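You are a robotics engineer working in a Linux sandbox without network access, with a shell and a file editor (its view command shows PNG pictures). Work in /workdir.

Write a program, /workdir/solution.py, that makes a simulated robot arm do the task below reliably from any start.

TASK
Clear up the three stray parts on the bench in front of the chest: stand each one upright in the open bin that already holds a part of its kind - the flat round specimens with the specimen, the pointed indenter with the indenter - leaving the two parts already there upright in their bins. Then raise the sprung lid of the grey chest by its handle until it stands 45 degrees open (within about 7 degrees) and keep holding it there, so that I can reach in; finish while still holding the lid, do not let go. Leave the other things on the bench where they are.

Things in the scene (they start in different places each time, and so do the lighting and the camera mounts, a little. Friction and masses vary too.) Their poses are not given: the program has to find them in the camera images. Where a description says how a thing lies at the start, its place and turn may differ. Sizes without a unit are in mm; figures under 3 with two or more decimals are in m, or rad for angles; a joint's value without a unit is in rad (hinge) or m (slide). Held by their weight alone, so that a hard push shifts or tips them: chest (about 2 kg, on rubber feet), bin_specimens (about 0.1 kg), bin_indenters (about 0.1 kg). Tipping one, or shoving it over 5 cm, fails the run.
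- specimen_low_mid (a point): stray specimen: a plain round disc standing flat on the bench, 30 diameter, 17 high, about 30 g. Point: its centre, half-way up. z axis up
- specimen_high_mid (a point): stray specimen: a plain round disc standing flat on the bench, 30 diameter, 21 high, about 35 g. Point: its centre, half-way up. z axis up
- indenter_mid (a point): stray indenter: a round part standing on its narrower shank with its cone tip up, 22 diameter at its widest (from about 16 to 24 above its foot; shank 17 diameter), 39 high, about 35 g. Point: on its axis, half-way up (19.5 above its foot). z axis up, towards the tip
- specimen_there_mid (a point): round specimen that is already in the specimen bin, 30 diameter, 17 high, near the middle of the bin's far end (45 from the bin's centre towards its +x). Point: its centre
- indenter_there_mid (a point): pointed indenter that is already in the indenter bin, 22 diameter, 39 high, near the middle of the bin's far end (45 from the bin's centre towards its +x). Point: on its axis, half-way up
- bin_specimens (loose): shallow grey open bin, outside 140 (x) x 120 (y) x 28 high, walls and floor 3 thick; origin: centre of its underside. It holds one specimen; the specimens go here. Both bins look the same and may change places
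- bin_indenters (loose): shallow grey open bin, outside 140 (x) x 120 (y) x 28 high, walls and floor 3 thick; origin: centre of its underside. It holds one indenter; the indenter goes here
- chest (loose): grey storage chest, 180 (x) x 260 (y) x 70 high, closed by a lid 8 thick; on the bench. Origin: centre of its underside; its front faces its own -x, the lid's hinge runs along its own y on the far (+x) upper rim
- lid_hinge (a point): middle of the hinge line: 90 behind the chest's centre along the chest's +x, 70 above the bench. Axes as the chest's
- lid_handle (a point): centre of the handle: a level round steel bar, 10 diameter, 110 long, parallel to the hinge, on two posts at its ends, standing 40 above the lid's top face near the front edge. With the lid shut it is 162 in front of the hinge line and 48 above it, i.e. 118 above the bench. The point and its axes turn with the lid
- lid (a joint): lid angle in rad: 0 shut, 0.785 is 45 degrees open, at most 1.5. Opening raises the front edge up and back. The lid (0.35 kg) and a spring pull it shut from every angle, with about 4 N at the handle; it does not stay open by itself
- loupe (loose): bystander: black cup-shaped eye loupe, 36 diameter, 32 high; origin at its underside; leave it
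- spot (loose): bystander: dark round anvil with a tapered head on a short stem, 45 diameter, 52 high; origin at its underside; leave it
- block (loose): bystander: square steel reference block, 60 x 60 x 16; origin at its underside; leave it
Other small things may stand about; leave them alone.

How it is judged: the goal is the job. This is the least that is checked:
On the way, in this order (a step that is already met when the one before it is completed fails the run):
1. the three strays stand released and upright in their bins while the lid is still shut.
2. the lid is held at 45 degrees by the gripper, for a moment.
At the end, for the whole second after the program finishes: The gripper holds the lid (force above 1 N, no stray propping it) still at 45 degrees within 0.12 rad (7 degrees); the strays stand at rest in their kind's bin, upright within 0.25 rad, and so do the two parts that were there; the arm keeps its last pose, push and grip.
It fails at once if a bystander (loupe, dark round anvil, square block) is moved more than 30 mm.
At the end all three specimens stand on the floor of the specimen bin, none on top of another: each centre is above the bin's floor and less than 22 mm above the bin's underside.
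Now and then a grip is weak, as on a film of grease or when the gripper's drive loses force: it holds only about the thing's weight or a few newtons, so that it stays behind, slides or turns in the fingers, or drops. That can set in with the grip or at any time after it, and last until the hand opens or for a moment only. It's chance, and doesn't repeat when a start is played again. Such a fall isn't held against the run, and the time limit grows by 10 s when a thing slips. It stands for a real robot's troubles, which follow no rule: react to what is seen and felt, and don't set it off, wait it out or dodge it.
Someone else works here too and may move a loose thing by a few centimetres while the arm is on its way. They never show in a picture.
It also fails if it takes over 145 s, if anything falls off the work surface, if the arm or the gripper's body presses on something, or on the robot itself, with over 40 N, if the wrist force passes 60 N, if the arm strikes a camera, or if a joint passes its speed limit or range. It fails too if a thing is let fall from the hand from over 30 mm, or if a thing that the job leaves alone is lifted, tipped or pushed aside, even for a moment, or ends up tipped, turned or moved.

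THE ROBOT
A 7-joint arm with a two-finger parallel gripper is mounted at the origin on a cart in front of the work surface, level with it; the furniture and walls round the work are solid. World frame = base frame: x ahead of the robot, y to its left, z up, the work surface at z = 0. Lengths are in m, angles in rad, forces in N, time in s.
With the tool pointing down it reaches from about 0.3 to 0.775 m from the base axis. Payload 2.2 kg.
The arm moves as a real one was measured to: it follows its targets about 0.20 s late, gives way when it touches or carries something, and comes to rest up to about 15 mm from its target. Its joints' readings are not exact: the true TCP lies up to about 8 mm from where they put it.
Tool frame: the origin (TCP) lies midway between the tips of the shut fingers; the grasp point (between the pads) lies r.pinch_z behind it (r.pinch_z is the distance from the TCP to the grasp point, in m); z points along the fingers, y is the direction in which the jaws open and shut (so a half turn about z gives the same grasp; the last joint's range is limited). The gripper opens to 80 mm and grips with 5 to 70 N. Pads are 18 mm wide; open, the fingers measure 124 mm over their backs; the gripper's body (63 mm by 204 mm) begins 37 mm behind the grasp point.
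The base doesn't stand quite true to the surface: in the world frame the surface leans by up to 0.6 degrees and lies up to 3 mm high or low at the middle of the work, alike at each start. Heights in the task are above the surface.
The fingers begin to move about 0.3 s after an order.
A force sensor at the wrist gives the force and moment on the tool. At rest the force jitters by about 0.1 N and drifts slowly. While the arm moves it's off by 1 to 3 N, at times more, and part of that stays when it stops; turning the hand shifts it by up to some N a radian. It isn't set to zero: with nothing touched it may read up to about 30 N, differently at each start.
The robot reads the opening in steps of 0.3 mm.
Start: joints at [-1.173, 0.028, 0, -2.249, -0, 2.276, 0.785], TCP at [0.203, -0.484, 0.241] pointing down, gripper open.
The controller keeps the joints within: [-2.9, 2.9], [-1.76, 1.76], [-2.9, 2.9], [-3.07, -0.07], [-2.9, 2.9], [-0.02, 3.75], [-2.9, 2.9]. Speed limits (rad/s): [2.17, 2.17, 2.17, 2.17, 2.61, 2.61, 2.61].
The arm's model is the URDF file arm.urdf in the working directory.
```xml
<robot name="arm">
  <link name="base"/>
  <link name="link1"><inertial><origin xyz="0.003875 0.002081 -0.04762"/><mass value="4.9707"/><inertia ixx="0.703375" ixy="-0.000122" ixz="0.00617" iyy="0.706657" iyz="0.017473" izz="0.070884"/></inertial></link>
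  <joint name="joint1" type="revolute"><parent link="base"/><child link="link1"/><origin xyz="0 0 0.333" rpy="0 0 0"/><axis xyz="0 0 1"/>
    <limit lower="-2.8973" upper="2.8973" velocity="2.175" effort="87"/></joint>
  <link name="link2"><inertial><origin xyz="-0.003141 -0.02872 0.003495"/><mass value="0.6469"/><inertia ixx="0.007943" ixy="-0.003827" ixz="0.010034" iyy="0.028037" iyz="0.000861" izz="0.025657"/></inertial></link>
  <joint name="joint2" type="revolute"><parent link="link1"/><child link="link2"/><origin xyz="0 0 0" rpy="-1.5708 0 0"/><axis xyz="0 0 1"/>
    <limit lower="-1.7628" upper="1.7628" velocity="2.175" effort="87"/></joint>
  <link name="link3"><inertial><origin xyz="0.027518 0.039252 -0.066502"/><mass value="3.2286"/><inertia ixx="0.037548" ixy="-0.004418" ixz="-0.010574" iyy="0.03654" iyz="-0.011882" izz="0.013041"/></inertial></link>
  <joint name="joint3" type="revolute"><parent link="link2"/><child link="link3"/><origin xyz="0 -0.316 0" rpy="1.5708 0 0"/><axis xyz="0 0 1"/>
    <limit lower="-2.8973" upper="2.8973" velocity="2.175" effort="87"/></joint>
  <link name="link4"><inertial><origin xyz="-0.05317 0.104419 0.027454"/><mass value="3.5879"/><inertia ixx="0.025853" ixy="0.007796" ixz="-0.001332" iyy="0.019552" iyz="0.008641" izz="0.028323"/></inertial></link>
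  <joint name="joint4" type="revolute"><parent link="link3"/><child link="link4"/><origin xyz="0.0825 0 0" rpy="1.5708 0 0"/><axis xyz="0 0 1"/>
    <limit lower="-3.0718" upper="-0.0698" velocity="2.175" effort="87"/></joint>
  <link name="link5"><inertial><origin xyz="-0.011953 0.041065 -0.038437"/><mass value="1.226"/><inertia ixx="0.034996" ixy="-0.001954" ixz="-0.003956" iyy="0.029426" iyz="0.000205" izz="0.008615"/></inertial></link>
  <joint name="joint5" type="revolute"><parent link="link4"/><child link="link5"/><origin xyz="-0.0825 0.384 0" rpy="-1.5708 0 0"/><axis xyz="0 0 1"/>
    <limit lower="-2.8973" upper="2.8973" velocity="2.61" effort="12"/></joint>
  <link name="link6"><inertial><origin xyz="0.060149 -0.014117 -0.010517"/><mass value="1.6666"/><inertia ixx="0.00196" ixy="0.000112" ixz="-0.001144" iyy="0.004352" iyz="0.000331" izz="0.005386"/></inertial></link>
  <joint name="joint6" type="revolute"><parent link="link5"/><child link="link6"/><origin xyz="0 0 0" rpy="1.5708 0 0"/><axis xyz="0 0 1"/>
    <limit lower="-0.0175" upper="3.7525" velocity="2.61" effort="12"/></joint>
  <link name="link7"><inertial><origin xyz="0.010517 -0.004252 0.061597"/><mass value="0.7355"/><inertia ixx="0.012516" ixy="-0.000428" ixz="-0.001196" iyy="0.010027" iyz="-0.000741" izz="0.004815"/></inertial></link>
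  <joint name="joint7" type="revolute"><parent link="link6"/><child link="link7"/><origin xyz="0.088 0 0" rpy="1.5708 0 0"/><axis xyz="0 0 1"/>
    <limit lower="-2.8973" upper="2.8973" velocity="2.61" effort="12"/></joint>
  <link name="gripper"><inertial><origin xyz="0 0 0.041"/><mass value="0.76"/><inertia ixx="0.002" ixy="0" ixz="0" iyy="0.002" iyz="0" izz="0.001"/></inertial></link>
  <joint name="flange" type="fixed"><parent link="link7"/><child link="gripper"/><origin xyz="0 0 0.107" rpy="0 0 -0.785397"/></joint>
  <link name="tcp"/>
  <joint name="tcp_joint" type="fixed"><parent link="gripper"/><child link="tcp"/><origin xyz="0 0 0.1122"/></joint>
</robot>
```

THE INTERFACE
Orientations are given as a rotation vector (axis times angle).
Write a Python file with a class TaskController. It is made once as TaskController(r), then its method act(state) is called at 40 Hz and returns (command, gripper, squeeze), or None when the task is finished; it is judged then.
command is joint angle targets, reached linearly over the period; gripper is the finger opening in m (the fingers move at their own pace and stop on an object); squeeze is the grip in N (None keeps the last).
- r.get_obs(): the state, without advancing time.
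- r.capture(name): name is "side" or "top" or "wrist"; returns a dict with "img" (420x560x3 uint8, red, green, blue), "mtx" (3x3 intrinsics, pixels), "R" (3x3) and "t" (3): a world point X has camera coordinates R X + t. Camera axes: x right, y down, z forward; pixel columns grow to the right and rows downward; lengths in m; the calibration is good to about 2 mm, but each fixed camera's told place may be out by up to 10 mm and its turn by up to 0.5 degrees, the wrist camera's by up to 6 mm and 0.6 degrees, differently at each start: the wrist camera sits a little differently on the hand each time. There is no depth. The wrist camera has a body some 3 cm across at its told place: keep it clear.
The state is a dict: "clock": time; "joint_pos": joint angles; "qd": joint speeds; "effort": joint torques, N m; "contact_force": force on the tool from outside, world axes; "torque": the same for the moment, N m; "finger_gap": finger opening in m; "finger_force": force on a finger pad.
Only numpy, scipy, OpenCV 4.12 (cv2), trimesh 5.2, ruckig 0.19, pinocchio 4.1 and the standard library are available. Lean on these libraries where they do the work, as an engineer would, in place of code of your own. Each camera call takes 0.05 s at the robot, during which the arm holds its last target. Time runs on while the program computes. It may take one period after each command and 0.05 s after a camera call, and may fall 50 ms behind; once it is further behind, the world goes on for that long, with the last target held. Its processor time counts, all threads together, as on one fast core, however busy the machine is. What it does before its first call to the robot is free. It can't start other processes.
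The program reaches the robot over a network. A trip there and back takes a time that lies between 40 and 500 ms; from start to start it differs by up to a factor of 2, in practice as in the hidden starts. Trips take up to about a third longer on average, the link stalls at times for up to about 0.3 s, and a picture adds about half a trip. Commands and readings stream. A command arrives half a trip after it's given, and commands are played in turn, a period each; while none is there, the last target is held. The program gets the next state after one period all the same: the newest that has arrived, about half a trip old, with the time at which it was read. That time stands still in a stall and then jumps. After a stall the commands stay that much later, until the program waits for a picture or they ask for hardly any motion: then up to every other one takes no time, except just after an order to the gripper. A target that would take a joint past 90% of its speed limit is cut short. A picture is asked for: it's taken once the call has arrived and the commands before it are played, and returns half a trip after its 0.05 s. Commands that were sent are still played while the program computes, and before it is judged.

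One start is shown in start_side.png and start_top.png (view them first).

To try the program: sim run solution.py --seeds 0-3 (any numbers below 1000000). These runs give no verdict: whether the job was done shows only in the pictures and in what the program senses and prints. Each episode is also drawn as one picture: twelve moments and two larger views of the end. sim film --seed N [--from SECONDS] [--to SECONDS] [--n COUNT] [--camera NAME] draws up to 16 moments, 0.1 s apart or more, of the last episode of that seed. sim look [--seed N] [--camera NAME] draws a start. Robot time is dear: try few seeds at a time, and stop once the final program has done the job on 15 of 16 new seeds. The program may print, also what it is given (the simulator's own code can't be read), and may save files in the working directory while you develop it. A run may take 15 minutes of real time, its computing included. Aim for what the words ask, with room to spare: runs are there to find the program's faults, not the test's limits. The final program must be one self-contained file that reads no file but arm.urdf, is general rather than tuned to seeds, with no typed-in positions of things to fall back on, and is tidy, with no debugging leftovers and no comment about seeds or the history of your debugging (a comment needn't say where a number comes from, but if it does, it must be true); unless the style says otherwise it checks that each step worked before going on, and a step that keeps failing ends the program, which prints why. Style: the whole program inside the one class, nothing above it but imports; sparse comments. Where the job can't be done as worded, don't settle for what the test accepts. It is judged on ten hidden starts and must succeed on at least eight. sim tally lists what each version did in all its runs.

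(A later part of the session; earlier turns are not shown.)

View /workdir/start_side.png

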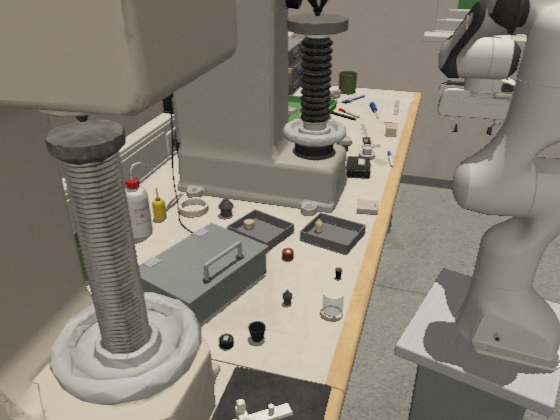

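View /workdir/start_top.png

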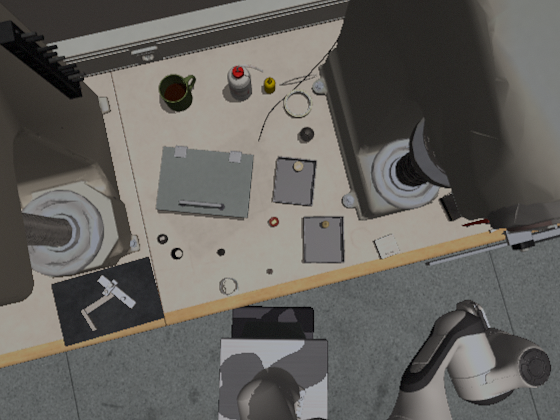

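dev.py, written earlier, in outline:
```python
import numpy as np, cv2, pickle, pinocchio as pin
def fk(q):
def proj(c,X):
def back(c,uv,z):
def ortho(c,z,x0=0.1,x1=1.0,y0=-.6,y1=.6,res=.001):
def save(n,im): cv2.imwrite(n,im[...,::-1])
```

```bash
cd /workdir; cat > solution.py <<'E'
from types import SimpleNamespace

import cv2
import numpy as np
import pinocchio as pin
from scipy import ndimage
from scipy.spatial.transform import Rotation


class TaskController:
    """Sorts three stray parts into their bins, then holds the chest's lid 45 degrees open.

    A pose is (x, y, z of the underside, yaw). Outlines are compared with the pictures after
    projecting them from the camera onto the plane z = 0. The job is a generator that yields
    once per control period.
    """

    class Failure(Exception):
        pass

    DT = 0.025
    TIME_LIMIT = 143.0
    GRIP = 25.0

    # Arm calibration: true minus read joint angles, servo stiffness, joint friction.
    JOINT_OFFSET = np.array([0, -0.0015, 0.005, -0.005, 0.019, -0.0073, 0.034])
    JOINT_STIFFNESS = np.diag([40, 30, 50, 25, 35, 25, 10])
    FLANGE_STIFFNESS = np.diag([380, 380, 380, 14, 14, 14])
    FRICTION_MID = np.array([0.1, -1.25, 0, 0.5, 0, 0.08, 0])
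    FRICTION = np.array([0.55, 1.0, 0, 0.82, 1.05, 0.58, 0.36])
    JOINT_SPEED = np.array([1.3, 1.3, 1.3, 1.3, 1.7, 1.7, 1.7])
    PAD_CORNER = 0.0069

    # Round things as (height, radius) rings, boxes as (half length, half width, height).
    ROUND = {
        "low": np.array([(0, 0.015), (0.017, 0.015)]),
        "high": np.array([(0, 0.015), (0.021, 0.015)]),
        "indenter": np.array([(0, 0.0085), (0.016, 0.011), (0.024, 0.011), (0.039, 0.001)]),
        "loupe": np.array([(0, 0.013), (0.032, 0.018)]),
    }
    BOX = {"bin": (0.07, 0.06, 0.028), "chest": (0.0935, 0.1335, 0.078)}
    GRASP_HEIGHT = {"low": 0.004, "high": 0.005, "indenter": 0.011}
    BIN_FLOOR = 0.003
    HINGE = np.array([0.09, 0, 0.07])
    HANDLE = np.array([-0.162, 0, 0.048])
    LID_ANGLE = np.pi / 4

    # Weights on log colour that rise from a part to its surroundings.
    DARK = np.array([-0.5, 1.5, 0], np.float32)
    BRASS = np.array([-2, 0, 2], np.float32)

    # Sides of the two fixed testing machines that face the work.
    FURNITURE = (
        [(0.60, -0.45), (0.51, -0.255), (0.63, -0.225), (1.0, -0.125)],
        [(0.34, 0.62), (0.39, 0.455), (0.52, 0.455), (0.85, 0.54)],
    )
    HOVER = 0.095
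    ABOVE_ALL = 0.15

    def __init__(self, r):
        self.model = pin.buildModelFromUrdf("arm.urdf")
        self.data = self.model.createData()
        self.tcp = self.model.getFrameId("tcp")
        cv2.setNumThreads(1)
        self.r = r
        self.state = r.get_obs()
        self.q = self.state["joint_pos"] + self.JOINT_OFFSET
        self.q_sent = self.q.copy()
        self.sliding = np.zeros(7)
        self.p, turn = self.fk(self.q)
        self.yaw = np.arctan2(turn[1, 0], turn[0, 0])
        self.opening = 0.056
        self.mount_shift = np.zeros(3)
        self.held_gap = None
        self.lost_at = None
        self.slips = 0
        self.chest = None
        self.bins, self.parts, self.others, self.clutter = [], [], [], []
        self.job = self.run()

    def act(self, state):
        self.state = state
        try:
            if state["clock"] > self.TIME_LIMIT + 10 * self.slips:
                raise self.Failure("out of time")
            if self.held_gap and self.lost_at is None and abs(state["finger_gap"] - self.held_gap) > 0.007:
                self.lost_at = self.position()
                self.slips += 1
            next(self.job)
        except StopIteration:
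            return None
        except self.Failure as reason:
            self.say(f"giving up: {reason}")
            return None
        return self.servo_target(), self.opening, self.GRIP

    def say(self, text):
        print(f"[{self.state['clock']:5.1f} s] {text}")

    # ---- the job ----

    def run(self):
        yield from self.survey()
        for part in sorted(self.parts, key=lambda p: p.pose[1]):
            yield from self.put_away(part)
        yield from self.open_lid()

    def survey(self):
        top = self.capture("top")
        self.find_boxes(top)
        yield from self.move([0.27, -0.30, 0.30], -0.8, speed=0.6)
        centre = np.mean([b.pose[:2] for b in self.bins], axis=0)
        over_bins = yield from self.overview(centre + [0.03, 0.02])
        front = self.place(self.chest.pose, [-0.16, -0.09, 0])[:2]
        over_strays = yield from self.overview(np.clip(front, [0.42, 0.12], [0.46, 0.18]))
        self.calibrate_mount([over_bins, over_strays])
        self.track(over_bins, [self.chest] + self.bins, slack=0.02)
        self.track(over_strays, [self.chest], slack=0.02)
        self.identify_bins(over_bins)
        self.find_strays(over_strays)
        self.find_strays(over_bins)
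        for spot in (front + [0.03, -0.1], front + [-0.03, 0.1]):
            if len(self.parts) < 3:
                self.find_strays((yield from self.overview(spot)))
        if len(self.parts) < 3:
            raise self.Failure(f"found only {len(self.parts)} of the three strays")
        self.find_clutter(top, over_strays)

    def put_away(self, part):
        home = next(b for b in self.bins if self.same_kind(b.resident, part))
        for _ in range(5):
            if (yield from self.pick(part)):
                yield from self.set_down(part, home)
            if not (yield from self.find_again(part)):
                raise self.Failure(f"cannot find the {self.name(part)} standing anywhere")
            if self.bin_under(part.pose) is home:
                self.say(f"{self.name(part)} stands in its bin")
                return
        raise self.Failure(f"the {self.name(part)} would not go into its bin")

    def pick(self, part):
        width = self.diameter(part)
        self.opening = width + 0.026
        for _ in range(4):
            grasp, yaw, _ = self.best_hand_pose([self.grasp_point(part)], self.opening, ignore=part)
            if np.linalg.norm(self.p[:2] - grasp[:2]) < 0.012 and abs(yaw - self.yaw) < 0.3 and part.fresh:
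                break
            yield from self.travel([*grasp[:2], grasp[2] + self.HOVER - 0.004], yaw)
            view = yield from self.look()
            self.track(view, self.things())
            part.fresh = part.seen is view
            if not part.fresh:
                self.say(f"{self.name(part)} is not where it was")
                return False
        else:
            return False
        part.fresh = False
        grasp, yaw, room = self.best_hand_pose([self.grasp_point(part)], self.opening, ignore=part)
        if room < 0:
            raise self.Failure(f"no room for the hand at the {self.name(part)}")
        yield from self.move([*grasp[:2], min(self.p[2], grasp[2] + 0.07)], yaw)
        yield from self.move(grasp, yaw, speed=0.15)
        yield from self.settle_at(grasp)
        if not (yield from self.grip(width)):
            self.say(f"no firm grip on the {self.name(part)}")
            yield from self.release(width + 0.026)
            yield from self.rise(self.HOVER)
            return False
        part.hang = self.position()[2] - part.pose[2]
        return True

    def set_down(self, part, home):
        width = self.diameter(part)
        spot, yaw = self.free_spot(part, home)
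        yield from self.travel([*spot[:2], self.HOVER + 0.01], yaw, carried=part)
        for _ in range(3):
            if self.lost_at is None:
                view = yield from self.look()
                self.track(view, [t for t in self.things() if t is not part])
            if self.lost_at is not None:
                break
            spot, yaw = self.free_spot(part, home)
            close = np.linalg.norm(self.p[:2] - spot[:2]) < 0.02 and abs(yaw - self.yaw) < 0.3
            if close and home.seen is view:
                break
            yield from self.move([*spot[:2], self.p[2] + (0 if home.seen is view else 0.04)], yaw)
        else:
            raise self.Failure("lost sight of the bin")
        if self.lost_at is None:
            yield from self.move([*spot[:2], spot[2] + 0.06], yaw)
            yield from self.lower_to_touch(spot)
        if self.lost_at is None:
            part.pose[:3] = [*self.position()[:2], spot[2] - part.hang]
        else:
            self.say(f"{self.name(part)} slipped out of the fingers")
            part.pose[:2] = self.lost_at[:2]
        yield from self.release(width + 0.014)
        yield from self.rise(self.HOVER + 0.01)

    def lower_to_touch(self, spot):
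        free = self.state["contact_force"][2]
        yield from self.move(spot + [0, 0, 0.01], self.yaw, speed=0.15)
        for depth in (0.003, 0.008, 0.013):
            yield from self.move(spot - [0, 0, depth], self.yaw, speed=0.04)
            yield from self.settle()
            if self.lost_at is not None:
                return
            if self.state["contact_force"][2] - free > 2:
                self.p = np.array([*self.p[:2], self.position()[2] - 0.001])
                self.q = self.ik(self.p, self.down(self.yaw), self.q)
                return
        raise self.Failure("felt no floor under the part")

    def find_again(self, part):
        for height in (self.p[2], 0.24):
            if height > self.p[2]:
                camera_back = -0.02 * np.array([np.cos(self.yaw), np.sin(self.yaw)])
                yield from self.travel([*(part.pose[:2] + camera_back), height], self.yaw)
            elif np.linalg.norm(self.p[:2] - part.pose[:2]) > 0.03:
                continue
            view = yield from self.look()
            self.track(view, [t for t in self.things() if t is not part])
            if self.search_part(view, part, 0.4 * height):
                return True
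        return False

    def open_lid(self):
        self.opening = 0.05
        for _ in range(5):
            if (yield from self.grip_handle()):
                if (yield from self.raise_lid()):
                    return
                self.say("the handle slipped")
            yield from self.release(0.05)
            yield from self.rise(self.p[2] + 0.05)
        raise self.Failure("could not keep hold of the lid's handle")

    def grip_handle(self):
        for height, ahead in ((0.20, 0.06), (0.06, 0), (0.06, 0), (0.06, 0)):
            bar = self.handle(0)
            over = bar + self.turn(self.chest.pose[3]) @ [ahead, 0, height]
            yield from self.travel(over, self.chest.pose[3] + np.pi / 2)
            view = yield from self.look()
            self.track(view, [self.chest])
            if not ahead and self.chest.seen is view and np.linalg.norm(self.handle(0) - bar) < 0.008:
                break
        else:
            return False
        grasp = self.handle(0) - [0, 0, self.r.pinch_z + 0.002]
        yield from self.move(grasp, self.chest.pose[3] + np.pi / 2, speed=0.15)
        yield from self.settle_at(grasp)
        return (yield from self.grip(0.01))

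    def raise_lid(self):
        offset = self.position() - self.handle(0)
        angles = np.linspace(0, 1.2, 601)
        arc = np.array([self.handle(a) for a in angles]) + offset
        start, aim = 0.0, self.LID_ANGLE
        for _ in range(4):
            yield from self.follow(
                lambda u: (self.handle(start + u * (aim - start)) + offset, self.yaw, 0), speed=0.1)
            yield from self.settle()
            if self.lost_at is not None:
                return False
            angle = angles[np.linalg.norm(arc - self.position(), axis=1).argmin()]
            if abs(angle - self.LID_ANGLE) < 0.025:
                self.say(f"holding the lid at {np.degrees(angle):.1f} degrees")
                return self.state["finger_force"] > 0.4 * self.GRIP
            start, aim = aim, aim + np.clip(self.LID_ANGLE - angle, -0.1, 0.1)
        raise self.Failure("the lid does not follow the hand")

    # ---- the scene ----

    def thing(self, kind, pose, colour=None):
        return SimpleNamespace(kind=kind, pose=np.array(pose, float), colour=colour, seen=None, fresh=False,
                               resident=None, hang=0.0)

    def things(self):
        return [self.chest] + self.bins + self.parts + self.others

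    def name(self, part):
        return "indenter" if part.kind == "indenter" else f"{part.kind} specimen"

    def same_kind(self, a, b):
        return (a.kind == "indenter") == (b.kind == "indenter")

    def diameter(self, part):
        return 2 * self.ROUND[part.kind][:, 1].max()

    def grasp_point(self, part):
        return part.pose[:3] + [0, 0, self.GRASP_HEIGHT[part.kind]]

    def turn(self, yaw):
        c, s = np.cos(yaw), np.sin(yaw)
        return np.array([[c, -s, 0], [s, c, 0], [0, 0, 1]])

    def place(self, pose, local):
        return pose[:3] + np.asarray(local) @ self.turn(pose[3]).T

    def outside(self, box, points):
        """How far points lie outside a box's footprint (negative within)."""
        local = (points[..., :2] - box.pose[:2]) @ self.turn(box.pose[3])[:2, :2]
        return (np.abs(local) - self.BOX[box.kind][:2]).max(axis=-1)

    def bin_under(self, pose):
        return next((b for b in self.bins if self.outside(b, pose) < -0.008), None)

    def handle(self, angle):
        return self.place(self.chest.pose, self.HINGE + pin.exp3(np.array([0, angle, 0.0])) @ self.HANDLE)

    # ---- room for the hand ----

    def obstacles(self, ignore=None):
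        """Groups of (x, y, top) points, each with a flag that tells whether its shape is known."""
        def line(corners):
            corners = np.array(corners, float)
            return np.vstack([np.linspace(a, b, 2 + int(np.linalg.norm(b - a) / 0.008))
                              for a, b in zip(corners, corners[1:])])

        groups = [(line([(x, y, 1) for x, y in side]), True) for side in self.FURNITURE]
        groups += [(points, False) for points in self.clutter]
        bar = self.HINGE + self.HANDLE + [0, 0, 0.008]
        groups.append((self.place(self.chest.pose, line([bar - [0, 0.06, 0], bar + [0, 0.06, 0]])), True))
        for thing in self.things() + [b.resident for b in self.bins]:
            if thing.kind in self.BOX:
                x, y, z = self.BOX[thing.kind]
                local = line([(x, y, z), (-x, y, z), (-x, -y, z), (x, -y, z), (x, y, z)])
            else:
                local = np.c_[self.directions(12) * self.diameter(thing) / 2,
                              np.full(12, self.ROUND[thing.kind][-1, 0])]
            if thing is not ignore:
                groups.append((self.place(thing.pose, local), True))
        return groups

    def clearances(self, tcps, yaws, gap, groups, hang=0.0):
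        """Distance from the hand to each group, for each hand pose; negative for a collision."""
        # Blocks as centre x, y, half sizes x, y and the underside's height above the TCP.
        blocks = [(0, 0, 0.011, gap / 2 + 0.013, 0), (0, 0, 0.013, gap / 2 + 0.022, 0.022),
                  (0, 0, 0.032, 0.102, 0.046), (0.07, 0.022, 0.019, 0.019, 0.072),
                  (0, 0, 0.055, 0.055, 0.11), (0, 0, 0.015, 0.015, -hang)]
        points = np.vstack([g for g, _ in groups]).astype(np.float32)
        d = points - np.asarray(tcps, np.float32)[:, None]
        c, s = np.float32([np.cos(yaws), np.sin(yaws)])[:, :, None]
        x, y = c * d[..., 0] + s * d[..., 1], c * d[..., 1] - s * d[..., 0]
        room = np.min([np.maximum(np.maximum(np.abs(x - bx) - hx, np.abs(y - by) - hy), bz - d[..., 2])
                       for bx, by, hx, hy, bz in blocks], axis=0)
        return np.minimum.reduceat(room, np.cumsum([0] + [len(g) for g, _ in groups[:-1]]), axis=1)

    def best_hand_pose(self, spots, gap, ignore, extra_cost=0):
        spots = np.array(spots)
        groups = [(g[np.linalg.norm(g[:, :2] - spots[:, :2].mean(axis=0), axis=1) < 0.2], known)
                  for g, known in self.obstacles(ignore)]
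        groups = [(g, known) for g, known in groups if len(g)] or [(np.array([[9.0, 9, 0]]), True)]
        known = np.array([k for _, k in groups])
        heading = np.arctan2(spots[0, 1], spots[0, 0])
        yaws = self.yaw + np.arange(-72, 73) * np.radians(5)
        yaws = yaws[np.abs(heading + np.pi / 4 - yaws) < 2.7]
        room = np.array([self.clearances(np.tile(p, (len(yaws), 1)), yaws, gap, groups) for p in spots])
        squeeze = np.clip(1 - room / 0.022, 0, None)
        cost = np.where(known, squeeze ** 3, 0.7 * np.minimum(squeeze, 1.5) ** 2).sum(axis=2)
        cost += 10 * (room[..., known].min(axis=2) < 0.002) + 0.03 * np.abs(yaws - self.yaw)
        i, j = np.unravel_index((cost + np.reshape(extra_cost, (-1, 1))).argmin(), cost.shape)
        return spots[i], yaws[j], room[i, j, known].min()

    def free_spot(self, part, home):
        # Specimens go to either side, so that the first leaves room for the second.
        across = (-0.028, -0.02, 0.02, 0.028) if part.kind != "indenter" else (-0.025, 0, 0.025)
        local = [(x, y, self.BIN_FLOOR + part.hang) for x in (-0.032, -0.02, -0.008, 0.004) for y in across]
        spots = self.place(home.pose, local)
        away = np.linalg.norm(spots[:, :2] - self.p[:2], axis=1)
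        spot, yaw, room = self.best_hand_pose(spots, self.diameter(part) + 0.014, part, extra_cost=3 * away)
        if room < 0:
            raise self.Failure(f"no room for the {self.name(part)} in its bin")
        return spot, yaw

    # ---- motion ----

    def fk(self, q):
        pin.framesForwardKinematics(self.model, self.data, q)
        frame = self.data.oMf[self.tcp]
        return frame.translation.copy(), frame.rotation.copy()

    def jacobian(self, q):
        return pin.computeFrameJacobian(self.model, self.data, q, self.tcp, pin.LOCAL_WORLD_ALIGNED).copy()

    def ik(self, p, turn, q):
        q, free = q.copy(), [0, 1, 3, 4, 5, 6]
        for _ in range(30):
            at, facing = self.fk(q)
            error = np.r_[p - at, pin.log3(turn @ facing.T)]
            if np.abs(error).max() < 1e-5:
                if np.all((q > self.model.lowerPositionLimit + 0.05) & (q < self.model.upperPositionLimit - 0.05)):
                    return q
                break
            q[free] += np.clip(np.linalg.solve(self.jacobian(q)[:, free], error), -0.3, 0.3)
        raise self.Failure(f"cannot reach {np.round(p, 3)}")

    def down(self, yaw, pitch=0.0):
        return Rotation.from_euler("ZYX", [yaw, -pitch, np.pi]).as_matrix()

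    def position(self):
        return self.fk(self.state["joint_pos"] + self.JOINT_OFFSET)[0]

    def servo_target(self):
        """The wanted joint angles plus the lead that the soft servo needs to overcome friction."""
        self.sliding = np.clip(self.sliding + np.clip((self.q - self.q_sent) / 0.001, -0.3, 0.3), -1, 1)
        self.q_sent = self.q.copy()
        jac = self.jacobian(self.q)
        jac[:3] += np.cross(jac[3:].T, -0.112 * self.fk(self.q)[1][:, 2]).T
        stiffness = jac.T @ self.FLANGE_STIFFNESS @ jac + self.JOINT_STIFFNESS
        lead = np.linalg.solve(stiffness, self.FRICTION_MID + self.FRICTION * self.sliding)
        return self.q - self.JOINT_OFFSET + lead

    pitch = 0.0

    def follow(self, path, speed):
        """Runs along path(u) -> (TCP, yaw, pitch), u from 0 to 1; brakes if the grip is lost."""
        knots = [path(u) for u in np.linspace(0, 1, 13)]
        qs = [self.q]
        for p, yaw, pitch in knots[1:]:
            qs.append(self.ik(p, self.down(yaw, pitch), qs[-1]))
        length = np.linalg.norm(np.diff([k[0] for k in knots], axis=0), axis=1).sum()
        turning = 12 * (np.abs(np.diff(qs, axis=0)) / self.JOINT_SPEED).max()
        duration = max(np.pi / 2 * max(length / speed, turning), 2 * np.sqrt(length), 0.2)
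        t, rate = 0.0, 1.0
        while t < 1 and rate > 0:
            if self.lost_at is not None:
                rate -= 0.1
            t = min(1.0, t + max(rate, 0) * self.DT / duration)
            self.p, self.yaw, self.pitch = path((1 - np.cos(np.pi * t)) / 2)
            self.q = self.ik(self.p, self.down(self.yaw, self.pitch), self.q)
            yield

    def move(self, p, yaw, pitch=0.0, speed=0.4):
        a, b = np.r_[self.p, self.yaw, self.pitch], np.r_[p, yaw, pitch]
        if np.abs(b - a).max() > 1e-4 and self.lost_at is None:
            yield from self.follow(lambda u: ((a + u * (b - a))[:3], *(a + u * (b - a))[3:]), speed)

    def rise(self, height):
        yield from self.move([*self.p[:2], max(height, self.p[2])], self.yaw, speed=0.25)

    def travel(self, p, yaw, carried=None):
        """Goes up, across and down, no higher than the things on the way demand."""
        p, start, yaw0, pitch0 = np.array(p, float), self.p.copy(), self.yaw, self.pitch
        groups = self.obstacles(carried)
        gap, hang = (self.diameter(carried), carried.hang) if carried else (self.opening, 0.0)

        def route(height, first, last):
            a, b = np.array([*start[:2], max(height, start[2])]), np.array([*p[:2], max(height, p[2])])
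            return lambda u: (a + u * (b - a),
                              yaw0 + (yaw - yaw0) * (1 - np.cos(np.pi * np.clip((u - first) / (last - first), 0, 1))) / 2
                              if last - first < 1 else yaw0 + u * (yaw - yaw0), pitch0 * (1 - u))

        def room(path):
            tcps, yaws, _ = zip(*[path(u) for u in np.linspace(0, 1, 21)])
            return self.clearances(tcps, np.array(yaws), gap, groups, hang).min()

        best, best_room = None, -np.inf
        for window in ((0, 1), (0, 0.6), (0.4, 1)):
            for height in (0.07, self.HOVER, 0.12, self.ABOVE_ALL):
                if best_room < 0.02:
                    path = route(height, *window)
                    if room(path) > best_room + 0.002:
                        best, best_room = path, room(path)
        if best(0)[0][2] > start[2]:
            yield from self.rise(best(0)[0][2])
        if self.lost_at is None:
            yield from self.follow(best, 0.3 if carried else 0.45)
        yield from self.move(p, yaw, speed=0.25)

    def settle(self):
        """Waits until the last command has had time to arrive and the arm is still."""
        start, still = self.state["clock"], 0
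        while (still < 3 or self.state["clock"] < start + 0.75) and self.state["clock"] < start + 2.5:
            before = self.state["clock"]
            yield
            if self.state["clock"] > before:
                still = still + 1 if np.abs(self.state["qd"]).max() < 0.015 else 0

    def settle_at(self, p):
        yield from self.settle()
        for _ in range(2):
            error = p - self.position()
            if np.linalg.norm(error) < 0.003:
                return
            yield from self.move(self.p + np.clip(error, -0.006, 0.006), self.yaw, self.pitch)
            yield from self.settle()

    def set_fingers(self, opening):
        self.opening = opening
        start, gaps = self.state["clock"], {}
        first = self.state["finger_gap"]
        while self.state["clock"] < start + 2.2:
            yield
            gaps[self.state["clock"]] = gap = self.state["finger_gap"]
            recent = list(gaps.values())[-4:]
            if abs(gap - opening) < 0.002 or abs(gap - first) > 0.003 and np.ptp(recent) < 0.0004:
                return

    def grip(self, width):
        yield from self.set_fingers(0.0)
        for _ in range(8):
            if self.state["finger_force"] < 0.6 * self.GRIP:
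                yield
        gap = self.state["finger_gap"]
        if abs(gap - width) < 0.003 and self.state["finger_force"] > 0.4 * self.GRIP:
            self.held_gap = gap
        return self.held_gap is not None

    def release(self, opening):
        self.held_gap = self.lost_at = None
        yield from self.set_fingers(opening)

    # ---- pictures ----

    def overview(self, centre):
        yield from self.move([centre[0] - 0.04, centre[1] - 0.02, 0.36], 0, pitch=0.3, speed=0.55)
        return (yield from self.look())

    def look(self):
        for _ in range(14):
            yield
        return self.capture("wrist")

    def capture(self, name):
        shot = self.r.capture(name)
        self.state = self.r.get_obs()
        image = shot["img"].astype(np.float32)
        view = SimpleNamespace(log=cv2.GaussianBlur(np.log(image + 15), (0, 0), 0.6), mtx=shot["mtx"],
                               turn=shot["R"], eye=-shot["R"].T @ shot["t"], bottom=418)
        if name == "wrist":
            read_p, read_turn = self.fk(self.state["joint_pos"])
            view.tcp, view.hand = self.fk(self.state["joint_pos"] + self.JOINT_OFFSET)
            view.eye = view.tcp + view.hand @ (read_turn.T @ (view.eye - read_p) + self.mount_shift)
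            view.turn = view.turn @ read_turn @ view.hand.T
            view.gap, view.bottom = self.state["finger_gap"], 325
        return view

    def pixels(self, view, points):
        x = (points - view.eye) @ (view.mtx @ view.turn).T
        return x[..., :2] / np.maximum(x[..., 2:], 1e-3)

    def sample(self, view, points, z=0.0):
        """Log colour at points of a level plane, and whether they are in sight."""
        plane = view.mtx @ view.turn @ np.c_[np.eye(3)[:, :2], [0, 0, z] - view.eye]
        uv = cv2.perspectiveTransform(points.reshape(len(points), -1, 2).astype(np.float32), plane)
        seen = (uv[..., 0] > 1) & (uv[..., 0] < 558) & (uv[..., 1] > 1) & (uv[..., 1] < view.bottom)
        colour = cv2.remap(view.log, uv, None, cv2.INTER_LINEAR, borderMode=cv2.BORDER_REPLICATE)
        return colour.reshape(*points.shape[:-1], 3), seen.reshape(points.shape[:-1])

    def pixel_size(self, view, pose):
        return max(view.turn[2] @ ([*pose[:2], 0] - view.eye), 0.05) / view.mtx[0, 0]

    def directions(self, n):
        a = np.arange(n) * 2 * np.pi / n
        return np.c_[np.cos(a), np.sin(a)]

    def grid(self, centre, half, step, yaw=0.0):
        n = int(half / step)
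        return centre[:2] + (np.moveaxis(np.mgrid[-n:n + 1, -n:n + 1], 0, -1) * step) @ self.turn(yaw)[:2, :2].T

    def calibrate_mount(self, views):
        """Finds the wrist camera's shift on the hand from the inner corners of the finger pads."""
        view = views[-1]
        corners = view.tcp + np.array([[self.PAD_CORNER, s * view.gap / 2, 0] for s in (-1, 1)]) @ view.hand.T
        image = np.max([v.log[..., 1] for v in views], axis=0)
        gy, gx = np.gradient(image)
        found = []
        for side, (u, v) in zip((-1, 1), self.pixels(view, corners).round().astype(int)):
            # The pad's tip edge runs level from the corner, its inner edge down from it.
            tip = np.mean([np.roll(np.tanh(-gy / 0.3), -side * k, axis=1) for k in range(3, 26)], axis=0)
            inner = np.mean([np.roll(np.tanh(-side * gx / 0.3), (-k, int(side > 0) * round(k / 3)), axis=(0, 1))
                             for k in range(2, 12)], axis=0)
            window = (tip + inner)[v - 45:v + 46, u - 40:u + 41]
            dv, du = np.unravel_index(window.argmax(), window.shape)
            found.append((u + du - 40, v + dv - 45, window.max()))
        found = np.array(found)
        seen = found[:, :2] + [[1, -1], [-1, -1]]
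        shift = np.zeros(3)
        for _ in range(3):
            at = [self.pixels(view, corners - view.hand @ (shift + d)).ravel() for d in np.eye(4)[:, :3] * 1e-4]
            shift += np.linalg.lstsq((np.array(at[:3]) - at[3]).T / 1e-4, seen.ravel() - at[3], rcond=None)[0]
        if found[:, 2].min() < 0.6 or abs(found[0, 1] - found[1, 1]) > 5 or np.linalg.norm(shift) > 0.011:
            self.say("finger pads not seen clearly; using the camera's told place")
            return
        self.mount_shift = shift
        for v in views:
            v.eye = v.eye + v.hand @ shift

    def outline(self, view, kind, pose):
        """Silhouette points and outward normals; round things may come with many poses at once."""
        eye, height = view.eye[:2], view.eye[2]
        if kind in self.ROUND:
            z, radius = self.ROUND[kind].T
            normals = self.directions(32)
            scale = height / (height - z - pose[..., 2:3])
            centres = (pose[..., None, :2] - eye) * scale[..., None]
            ring = (centres @ normals.T + (radius * scale)[..., None]).argmax(axis=-2)[..., None]
            radii = np.take_along_axis((radius * scale)[..., None], ring, axis=-2)
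            return eye + np.take_along_axis(centres, ring, axis=-2) + radii * normals, normals
        *half, top = self.BOX[kind]
        normals = np.repeat(self.directions(4), 20, axis=0)
        along = np.tile(np.linspace(-0.92, 0.92, 20), 4)[:, None] * normals[:, ::-1]
        turn = self.turn(pose[3])[:2, :2]
        points, normals = pose[:2] + ((normals + along) * half) @ turn.T, normals @ turn.T
        z = pose[2] + top * ((((points - eye) * normals).sum(axis=1) > 0) | (kind == "chest"))
        return eye + (points - eye) * (height / (height - z))[:, None], normals

    def contrast(self, step, colour):
        return np.sqrt(np.einsum("...i,...i", step, step) / 3) if colour is None else step @ colour

    def score(self, view, thing, pose, reach=1.2):
        """The share of the outline in sight that lies on an edge, and the share that is in sight."""
        points, normals = self.outline(view, thing.kind, pose)
        step = normals * reach * self.pixel_size(view, np.reshape(pose, (-1, 4)).mean(axis=0))
        outer, seen = self.sample(view, points + step)
        edge = np.tanh(self.contrast(outer - self.sample(view, points - step)[0], thing.colour) / 0.15)
        return (edge * seen).sum(axis=-1) / np.maximum(seen.sum(axis=-1), 1), seen.mean(axis=-1)

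    def refine(self, view, thing, pose, slack=0.004):
        """Robust Gauss-Newton fit of an outline to the nearest edges."""
        start, pose = pose.copy(), pose.copy()
        pixel = self.pixel_size(view, pose)
        stiffness = np.diag(1 / np.array([0.01, 0.01, 0.0015, 0.05]) ** 2)
        for reach in np.geomspace(max(slack / pixel, 3), 3, 4):
            points, normals = self.outline(view, thing.kind, pose)
            t = np.arange(-int(2 * reach) - 2, int(2 * reach) + 3) / 2
            colour, seen = self.sample(view, points[:, None] + normals[:, None] * (t * pixel)[:, None])
            t, step = t[2:-2], colour[:, 4:] - colour[:, :-4]
            edge = self.contrast(step, thing.colour)
            peak = (np.tanh(edge / 0.5) * np.exp(-0.5 * (t / reach) ** 2)).argmax(axis=1)
            rows = np.arange(len(peak))
            # Blur acts on light, not on its logarithm, so an edge is centred in linear light.
            light = np.exp(2.2 * colour)
            mass = np.square(light[:, 4:] - light[:, :-4]).sum(axis=2) * (np.abs(t - t[peak, None]) <= 2) + 1e-9
            offset = (mass @ t / mass.sum(axis=1) + 0.3 * np.sign(step[rows, peak, 1])) * pixel
            trust = np.clip(edge[rows, peak] / 0.15 - 0.3, 0, 1) * seen[rows, peak + 2]
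            jac = np.stack([((self.outline(view, thing.kind, pose + d)[0] - points) * normals).sum(axis=1) / 1e-6
                            for d in np.eye(4) * 1e-6], axis=1).clip(-3, 3)
            change = np.zeros(4)
            for spread in np.geomspace(reach, max(0.7, reach / 6), 5):
                weight = trust / (1 + ((offset - jac @ change) / (spread * pixel)) ** 2) ** 2 / (1.5 * pixel) ** 2
                change = np.linalg.solve(jac.T * weight @ jac + stiffness,
                                         jac.T * weight @ offset + stiffness @ (start - pose))
            pose += change
        return pose

    def box_candidates(self, view, kind, centre, half, yaws, step, count):
        *size, top = self.BOX[kind]
        nx, ny = (np.array(size) / step).round().astype(int)
        peaks = []
        for yaw in yaws:
            points = self.grid(centre, half + max(size) + step, step, yaw)
            colour, seen = self.sample(view, points, centre[2] + top)
            edges = [np.where(seen, np.tanh(self.contrast(g, None) / 0.06), 0.3) for g in np.gradient(colour, axis=(0, 1))]
            ends = ndimage.uniform_filter1d(ndimage.maximum_filter1d(edges[0], 2, axis=0), 2 * ny, axis=1)
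            sides = ndimage.uniform_filter1d(ndimage.maximum_filter1d(edges[1], 2, axis=1), 2 * nx, axis=0)
            total = np.roll(ends, nx, 0) * np.roll(ends, -nx, 0) * np.roll(sides, ny, 1) * np.roll(sides, -ny, 1)
            total[np.linalg.norm(points - centre[:2], axis=2) > half] = 0
            for _ in range(count):
                i, j = np.unravel_index(total.argmax(), total.shape)
                peaks.append((total[i, j], np.array([*points[i, j], centre[2], yaw])))
                total[max(i - 3, 0):i + 4, max(j - 3, 0):j + 4] = 0
        poses = []
        for _, pose in sorted(peaks, key=lambda p: -p[0]):
            if len(poses) < count and all(np.linalg.norm((pose - p) * [1, 1, 0, 0.05]) > 3 * step for p in poses):
                poses.append(pose)
        return poses

    def round_candidates(self, view, thing, centre, half, count):
        step = max(2 * self.pixel_size(view, centre), half / 100)
        points = self.grid(centre, half, step).reshape(-1, 2)[:, None]
        colour, seen = self.sample(view, points.reshape(-1, 2 * int(half / step) + 1, 2), centre[2] + 0.015)
        level = ndimage.uniform_filter(colour @ thing.colour, 1 + int(0.02 / step))
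        stands_out = ndimage.maximum_filter(level, 1 + int(0.05 / step)) - level > 0.1
        keep = np.flatnonzero(seen & stands_out)
        keep = keep[np.argsort(level.ravel()[keep])[:12000]]
        if not len(keep):
            return []
        poses = np.c_[points[keep, 0], np.tile([centre[2], 0], (len(keep), 1))]
        quality, sight = self.score(view, thing, poses, reach=0.8 * step / self.pixel_size(view, centre))
        quality, found = quality * np.minimum(1, sight / 0.8), []
        while len(found) < count and quality.max() > 0.4:
            found.append(poses[quality.argmax()])
            quality[np.linalg.norm(poses - found[-1], axis=1) < 0.015] = 0
        return found

    def best_fit(self, view, thing, poses, slack=0.004):
        fits = [self.refine(view, thing, pose, slack) for pose in poses]
        return max(((self.score(view, thing, pose)[0], pose) for pose in fits), key=lambda f: f[0], default=(0, None))

    def find_boxes(self, top):
        centre, yaws = np.array([0.58, 0.1, 0]), np.radians(np.arange(-44, 45, 2.5))
        self.chest = self.thing("chest", np.zeros(4))
        poses = self.box_candidates(top, "chest", centre, 0.3, yaws, 0.004, 3)
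        quality, self.chest.pose = self.best_fit(top, self.chest, poses, 0.008)
        if quality < 0.5:
            raise self.Failure("cannot find the chest")
        rated = []
        for pose in self.box_candidates(top, "bin", centre, 0.38, yaws[::2], 0.004, 12):
            box = self.thing("bin", pose)
            box.pose = self.refine(top, box, pose, 0.008)
            if self.outside(self.chest, box.pose) > 0.04:
                rated.append((self.score(top, box, box.pose)[0] + 0.5 * self.find_resident(top, box), box))
        for quality, box in sorted(rated, key=lambda r: -r[0]):
            if len(self.bins) < 2 and quality > 0.8 and all(self.outside(b, box.pose) > 0.045 for b in self.bins):
                self.bins.append(box)
        if len(self.bins) < 2:
            raise self.Failure("cannot find both bins")

    def find_resident(self, view, box, kinds=("low", "indenter")):
        best = -1
        for kind in kinds:
            part = self.thing(kind, [*self.place(box.pose, [0.045, 0, self.BIN_FLOOR]), 0], self.BRASS)
            quality, pose = self.best_fit(view, part, self.round_candidates(view, part, part.pose, 0.02, 1))
            if quality > best:
                best, box.resident = quality, part
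                part.pose = part.pose if pose is None else pose
        return best

    def identify_bins(self, view):
        """Of the two ways to assign the bins, takes the one that the parts in them fit better."""
        fits = np.array([[self.find_resident(view, b, [kind]) for kind in ("low", "indenter")] for b in self.bins])
        lead = fits[0, 0] + fits[1, 1] - fits[0, 1] - fits[1, 0]
        if abs(lead) < 0.15:
            raise self.Failure("cannot tell the bins apart")
        for box, kind in zip(self.bins, ("low", "indenter")[::1 if lead > 0 else -1]):
            self.find_resident(view, box, [kind])

    def classify(self, view, pose):
        fits = []
        for kind in self.ROUND:
            thing = self.thing(kind, pose, self.DARK)
            thing.pose = self.refine(view, thing, pose)
            quality, sight = self.score(view, thing, thing.pose)
            fits.append((quality * min(1, sight / 0.9), thing))
        return max(fits, key=lambda f: f[0])

    def find_strays(self, view):
        if len(self.parts) == 3:
            return
        centre = np.array([*view.eye[:2], 0, 0])
        poses = [pose for kind in ("high", "indenter", "loupe")
                 for pose in self.round_candidates(view, self.thing(kind, centre, self.DARK), centre, 0.28, 6)
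                 if all(self.outside(box, pose) > 0.005 for box in [self.chest] + self.bins)]
        for quality, thing in sorted((self.classify(view, p) for p in poses), key=lambda f: -f[0]):
            if quality < 0.7 or any(np.linalg.norm(thing.pose - t.pose) < 0.025 for t in self.parts + self.others):
                continue
            if thing.kind == "loupe":
                self.others.append(thing)
            elif sum(self.same_kind(thing, p) for p in self.parts) < (1 if thing.kind == "indenter" else 2):
                self.parts.append(thing)

    def find_clutter(self, top, view):
        pass

    def search_part(self, view, part, half):
        centre = np.array([*part.pose[:2], self.chest.pose[2], 0])
        poses = self.round_candidates(view, part, centre, half, 4)
        rest = [t for t in self.parts + self.others + [b.resident for b in self.bins] if t is not part]
        poses = [p for p in poses if all(np.linalg.norm(p[:2] - t.pose[:2]) > 0.018 for t in rest)]
        for pose in poses:
            box = self.bin_under(pose)
            pose[2] = box.pose[2] + self.BIN_FLOOR if box else part.pose[2]
        quality, pose = self.best_fit(view, part, poses)
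        if quality < 0.7:
            return False
        part.pose, part.seen = pose, view
        return True

    def track(self, view, things, slack=0.006):
        """Updates the things in sight, searching further for any that has been moved."""
        for thing in things:
            if self.score(view, thing, thing.pose)[1] < (0.2 if thing.kind in self.BOX else 0.6):
                continue
            quality, pose = self.best_fit(view, thing, [thing.pose], slack)
            if thing.kind in self.ROUND:
                if quality > 0.75:
                    thing.pose, thing.seen = pose, view
                else:
                    self.search_part(view, thing, 0.055)
                continue
            if quality < 0.85:
                yaws = thing.pose[3] + np.radians(np.arange(-12, 13, 2))
                other = self.best_fit(view, thing, self.box_candidates(view, thing.kind, thing.pose, 0.055, yaws, 0.002, 3))
                if other[0] > quality + 0.12 and self.score(view, thing, other[1])[1] > 0.2:
                    quality, pose = other
            if quality > 0.6:
                for part in [thing.resident] * (thing.kind == "bin") + [p for p in self.parts if self.bin_under(p.pose) is thing]:
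                    part.pose[:3] = self.place(pose, (part.pose[:3] - thing.pose[:3]) @ self.turn(thing.pose[3]))
                thing.pose, thing.seen = pose, view
E
cat > off.py <<'E'
from dev import *
import time
from solution import TaskController as TC
class Fake:
    pinch_z=.0088
    def __init__(s,obs): s.obs=obs
    def get_obs(s): return s.obs
    def capture(s,n): s.obs=s.c.get('obs',s.obs); return s.c
def make():
    d=pickle.load(open('data/p0_0.pkl','rb')); return TC(Fake(d['obs'])),d
def view(t,c,name):
    t.r.c=c; v=t.capture(name); v.img=c['img']; return v
def draw(t,v,things,k=1,img=None):
    im=cv2.resize((255*(v.img/255.)**.7).astype(np.uint8),None,fx=k,fy=k,interpolation=cv2.INTER_CUBIC)
    for th in things:
        if th is None: continue
        P,_=t.outline(v,th.kind,th.pose);u=t.pixels(v,np.c_[P,0*P[:,0]])*k+(k-1)/2
        for p in u.clip(-50,3000): cv2.circle(im,tuple((p*8).astype(int).tolist()),8,(0,255,0),-1,cv2.LINE_AA,3)
        sc,si=t.score(v,th,th.pose)
        if si>.1: cv2.putText(im,f'{th.kind[:3]} {sc:.2f}',tuple((u.mean(0).clip(0,[500*k,400*k])+[10,-12]).astype(int).tolist()),0,.45,(255,0,255),1)
    return im
def sheet(ims,n,name):
    ims=ims+[ims[0]*0]*(-len(ims)%n); save(name,np.vstack([np.hstack(ims[i:i+n]) for i in range(0,len(ims),n)]))
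E
cat > t1.py <<'E'
from off import *
ims=[]
for s in range(36):
    t,d=make();c=dict(d['top']);c['img']=cv2.imread(f'looks/top_{s}.png')[...,::-1].copy();v=view(t,c,'top')
    t0=time.time()
    try:t.find_boxes(v)
    except t.Failure as e:print(s,e)
    print(s,round(time.time()-t0,2),t.chest.pose,[b.resident.kind for b in t.bins])
    ims.append(draw(t,v,[t.chest]+t.bins+[b.resident for b in t.bins],1)[90:320,100:420])
sheet(ims,6,'a.png')
E
python3 t1.py
```

View /workdir/a.png

```text
0 0.27 [ 0.58    0.2549 -0.0001 -0.1139] ['indenter', 'low']
1 0.26 [0.6763 0.3261 0.0001 0.2001] ['indenter', 'low']
2 0.27 [ 0.5666  0.1854 -0.     -0.1741] ['indenter', 'low']
3 0.25 [0.6073 0.2407 0.0004 0.0509] ['indenter', 'low']
4 0.25 [ 0.5994  0.2488 -0.0002 -0.083 ] ['indenter', 'low']
5 0.28 [ 0.6511  0.1997 -0.0001 -0.1902] ['indenter', 'low']
6 0.26 [ 0.6408  0.2559  0.0001 -0.1257] ['indenter', 'low']
7 0.24 [ 0.6373  0.2229  0.0002 -0.1238] ['indenter', 'low']
8 0.26 [0.6078 0.2431 0.0001 0.1451] ['low', 'indenter']
9 0.26 [0.6102 0.2599 0.     0.1102] ['indenter', 'low']
10 0.25 [ 0.6294  0.2943  0.0002 -0.1873] ['indenter', 'low']
11 0.28 [ 0.6059  0.258  -0.0002 -0.12  ] ['indenter', 'low']
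12 0.24 [ 0.6598  0.2017  0.0002 -0.436 ] ['indenter', 'low']
13 0.27 [0.6716 0.2702 0.0001 0.0488] ['indenter', 'low']
14 0.26 [0.6347 0.2372 0.0003 0.1604] ['low', 'indenter']
15 0.24 [ 0.6396  0.236   0.0001 -0.2152] ['low', 'indenter']
16 0.26 [ 0.618   0.2183 -0.      0.0668] ['indenter', 'low']
17 0.25 [0.642  0.2784 0.0001 0.0463] ['indenter', 'low']
18 0.25 [ 0.6489  0.2594  0.     -0.3092] ['indenter', 'low']
19 0.24 [ 0.6208  0.2974  0.0002 -0.0706] ['indenter', 'low']
20 0.28 [ 0.6199  0.2855 -0.0001  0.1139] ['indenter', 'low']
21 0.25 [ 0.6115  0.2858  0.0002 -0.0678] ['low', 'indenter']
22 0.29 [0.5945 0.2934 0.0001 0.2054] ['indenter', 'low']
23 0.26 [ 0.6683  0.2952  0.0004 -0.135 ] ['indenter', 'low']
24 0.29 [0.6006 0.214  0.0001 0.0602] ['indenter', 'low']
25 0.29 [ 0.611   0.2296 -0.0001 -0.1137] ['indenter', 'low']
26 0.29 [0.5681 0.2718 0.     0.0953] ['indenter', 'low']
27 0.28 [0.5975 0.2791 0.0001 0.1271] ['indenter', 'low']
28 0.27 [ 0.6918  0.287  -0.0002 -0.1949] ['indenter', 'low']
29 0.27 [ 0.5892  0.234   0.0003 -0.1337] ['indenter', 'low']
30 0.27 [ 0.6636  0.2545 -0.0002  0.0215] ['indenter', 'low']
31 0.27 [0.6571 0.2702 0.0002 0.0236] ['indenter', 'low']
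32 0.27 [ 0.6042  0.2539  0.0003 -0.017 ] ['indenter', 'low']
33 0.29 [ 0.5506  0.1613 -0.0001 -0.3038] ['low', 'indenter']
34 0.27 [0.6321 0.2867 0.     0.0354] ['indenter', 'low']
35 0.27 [ 0.5719  0.2293 -0.0002  0.2155] ['indenter', 'low']
```

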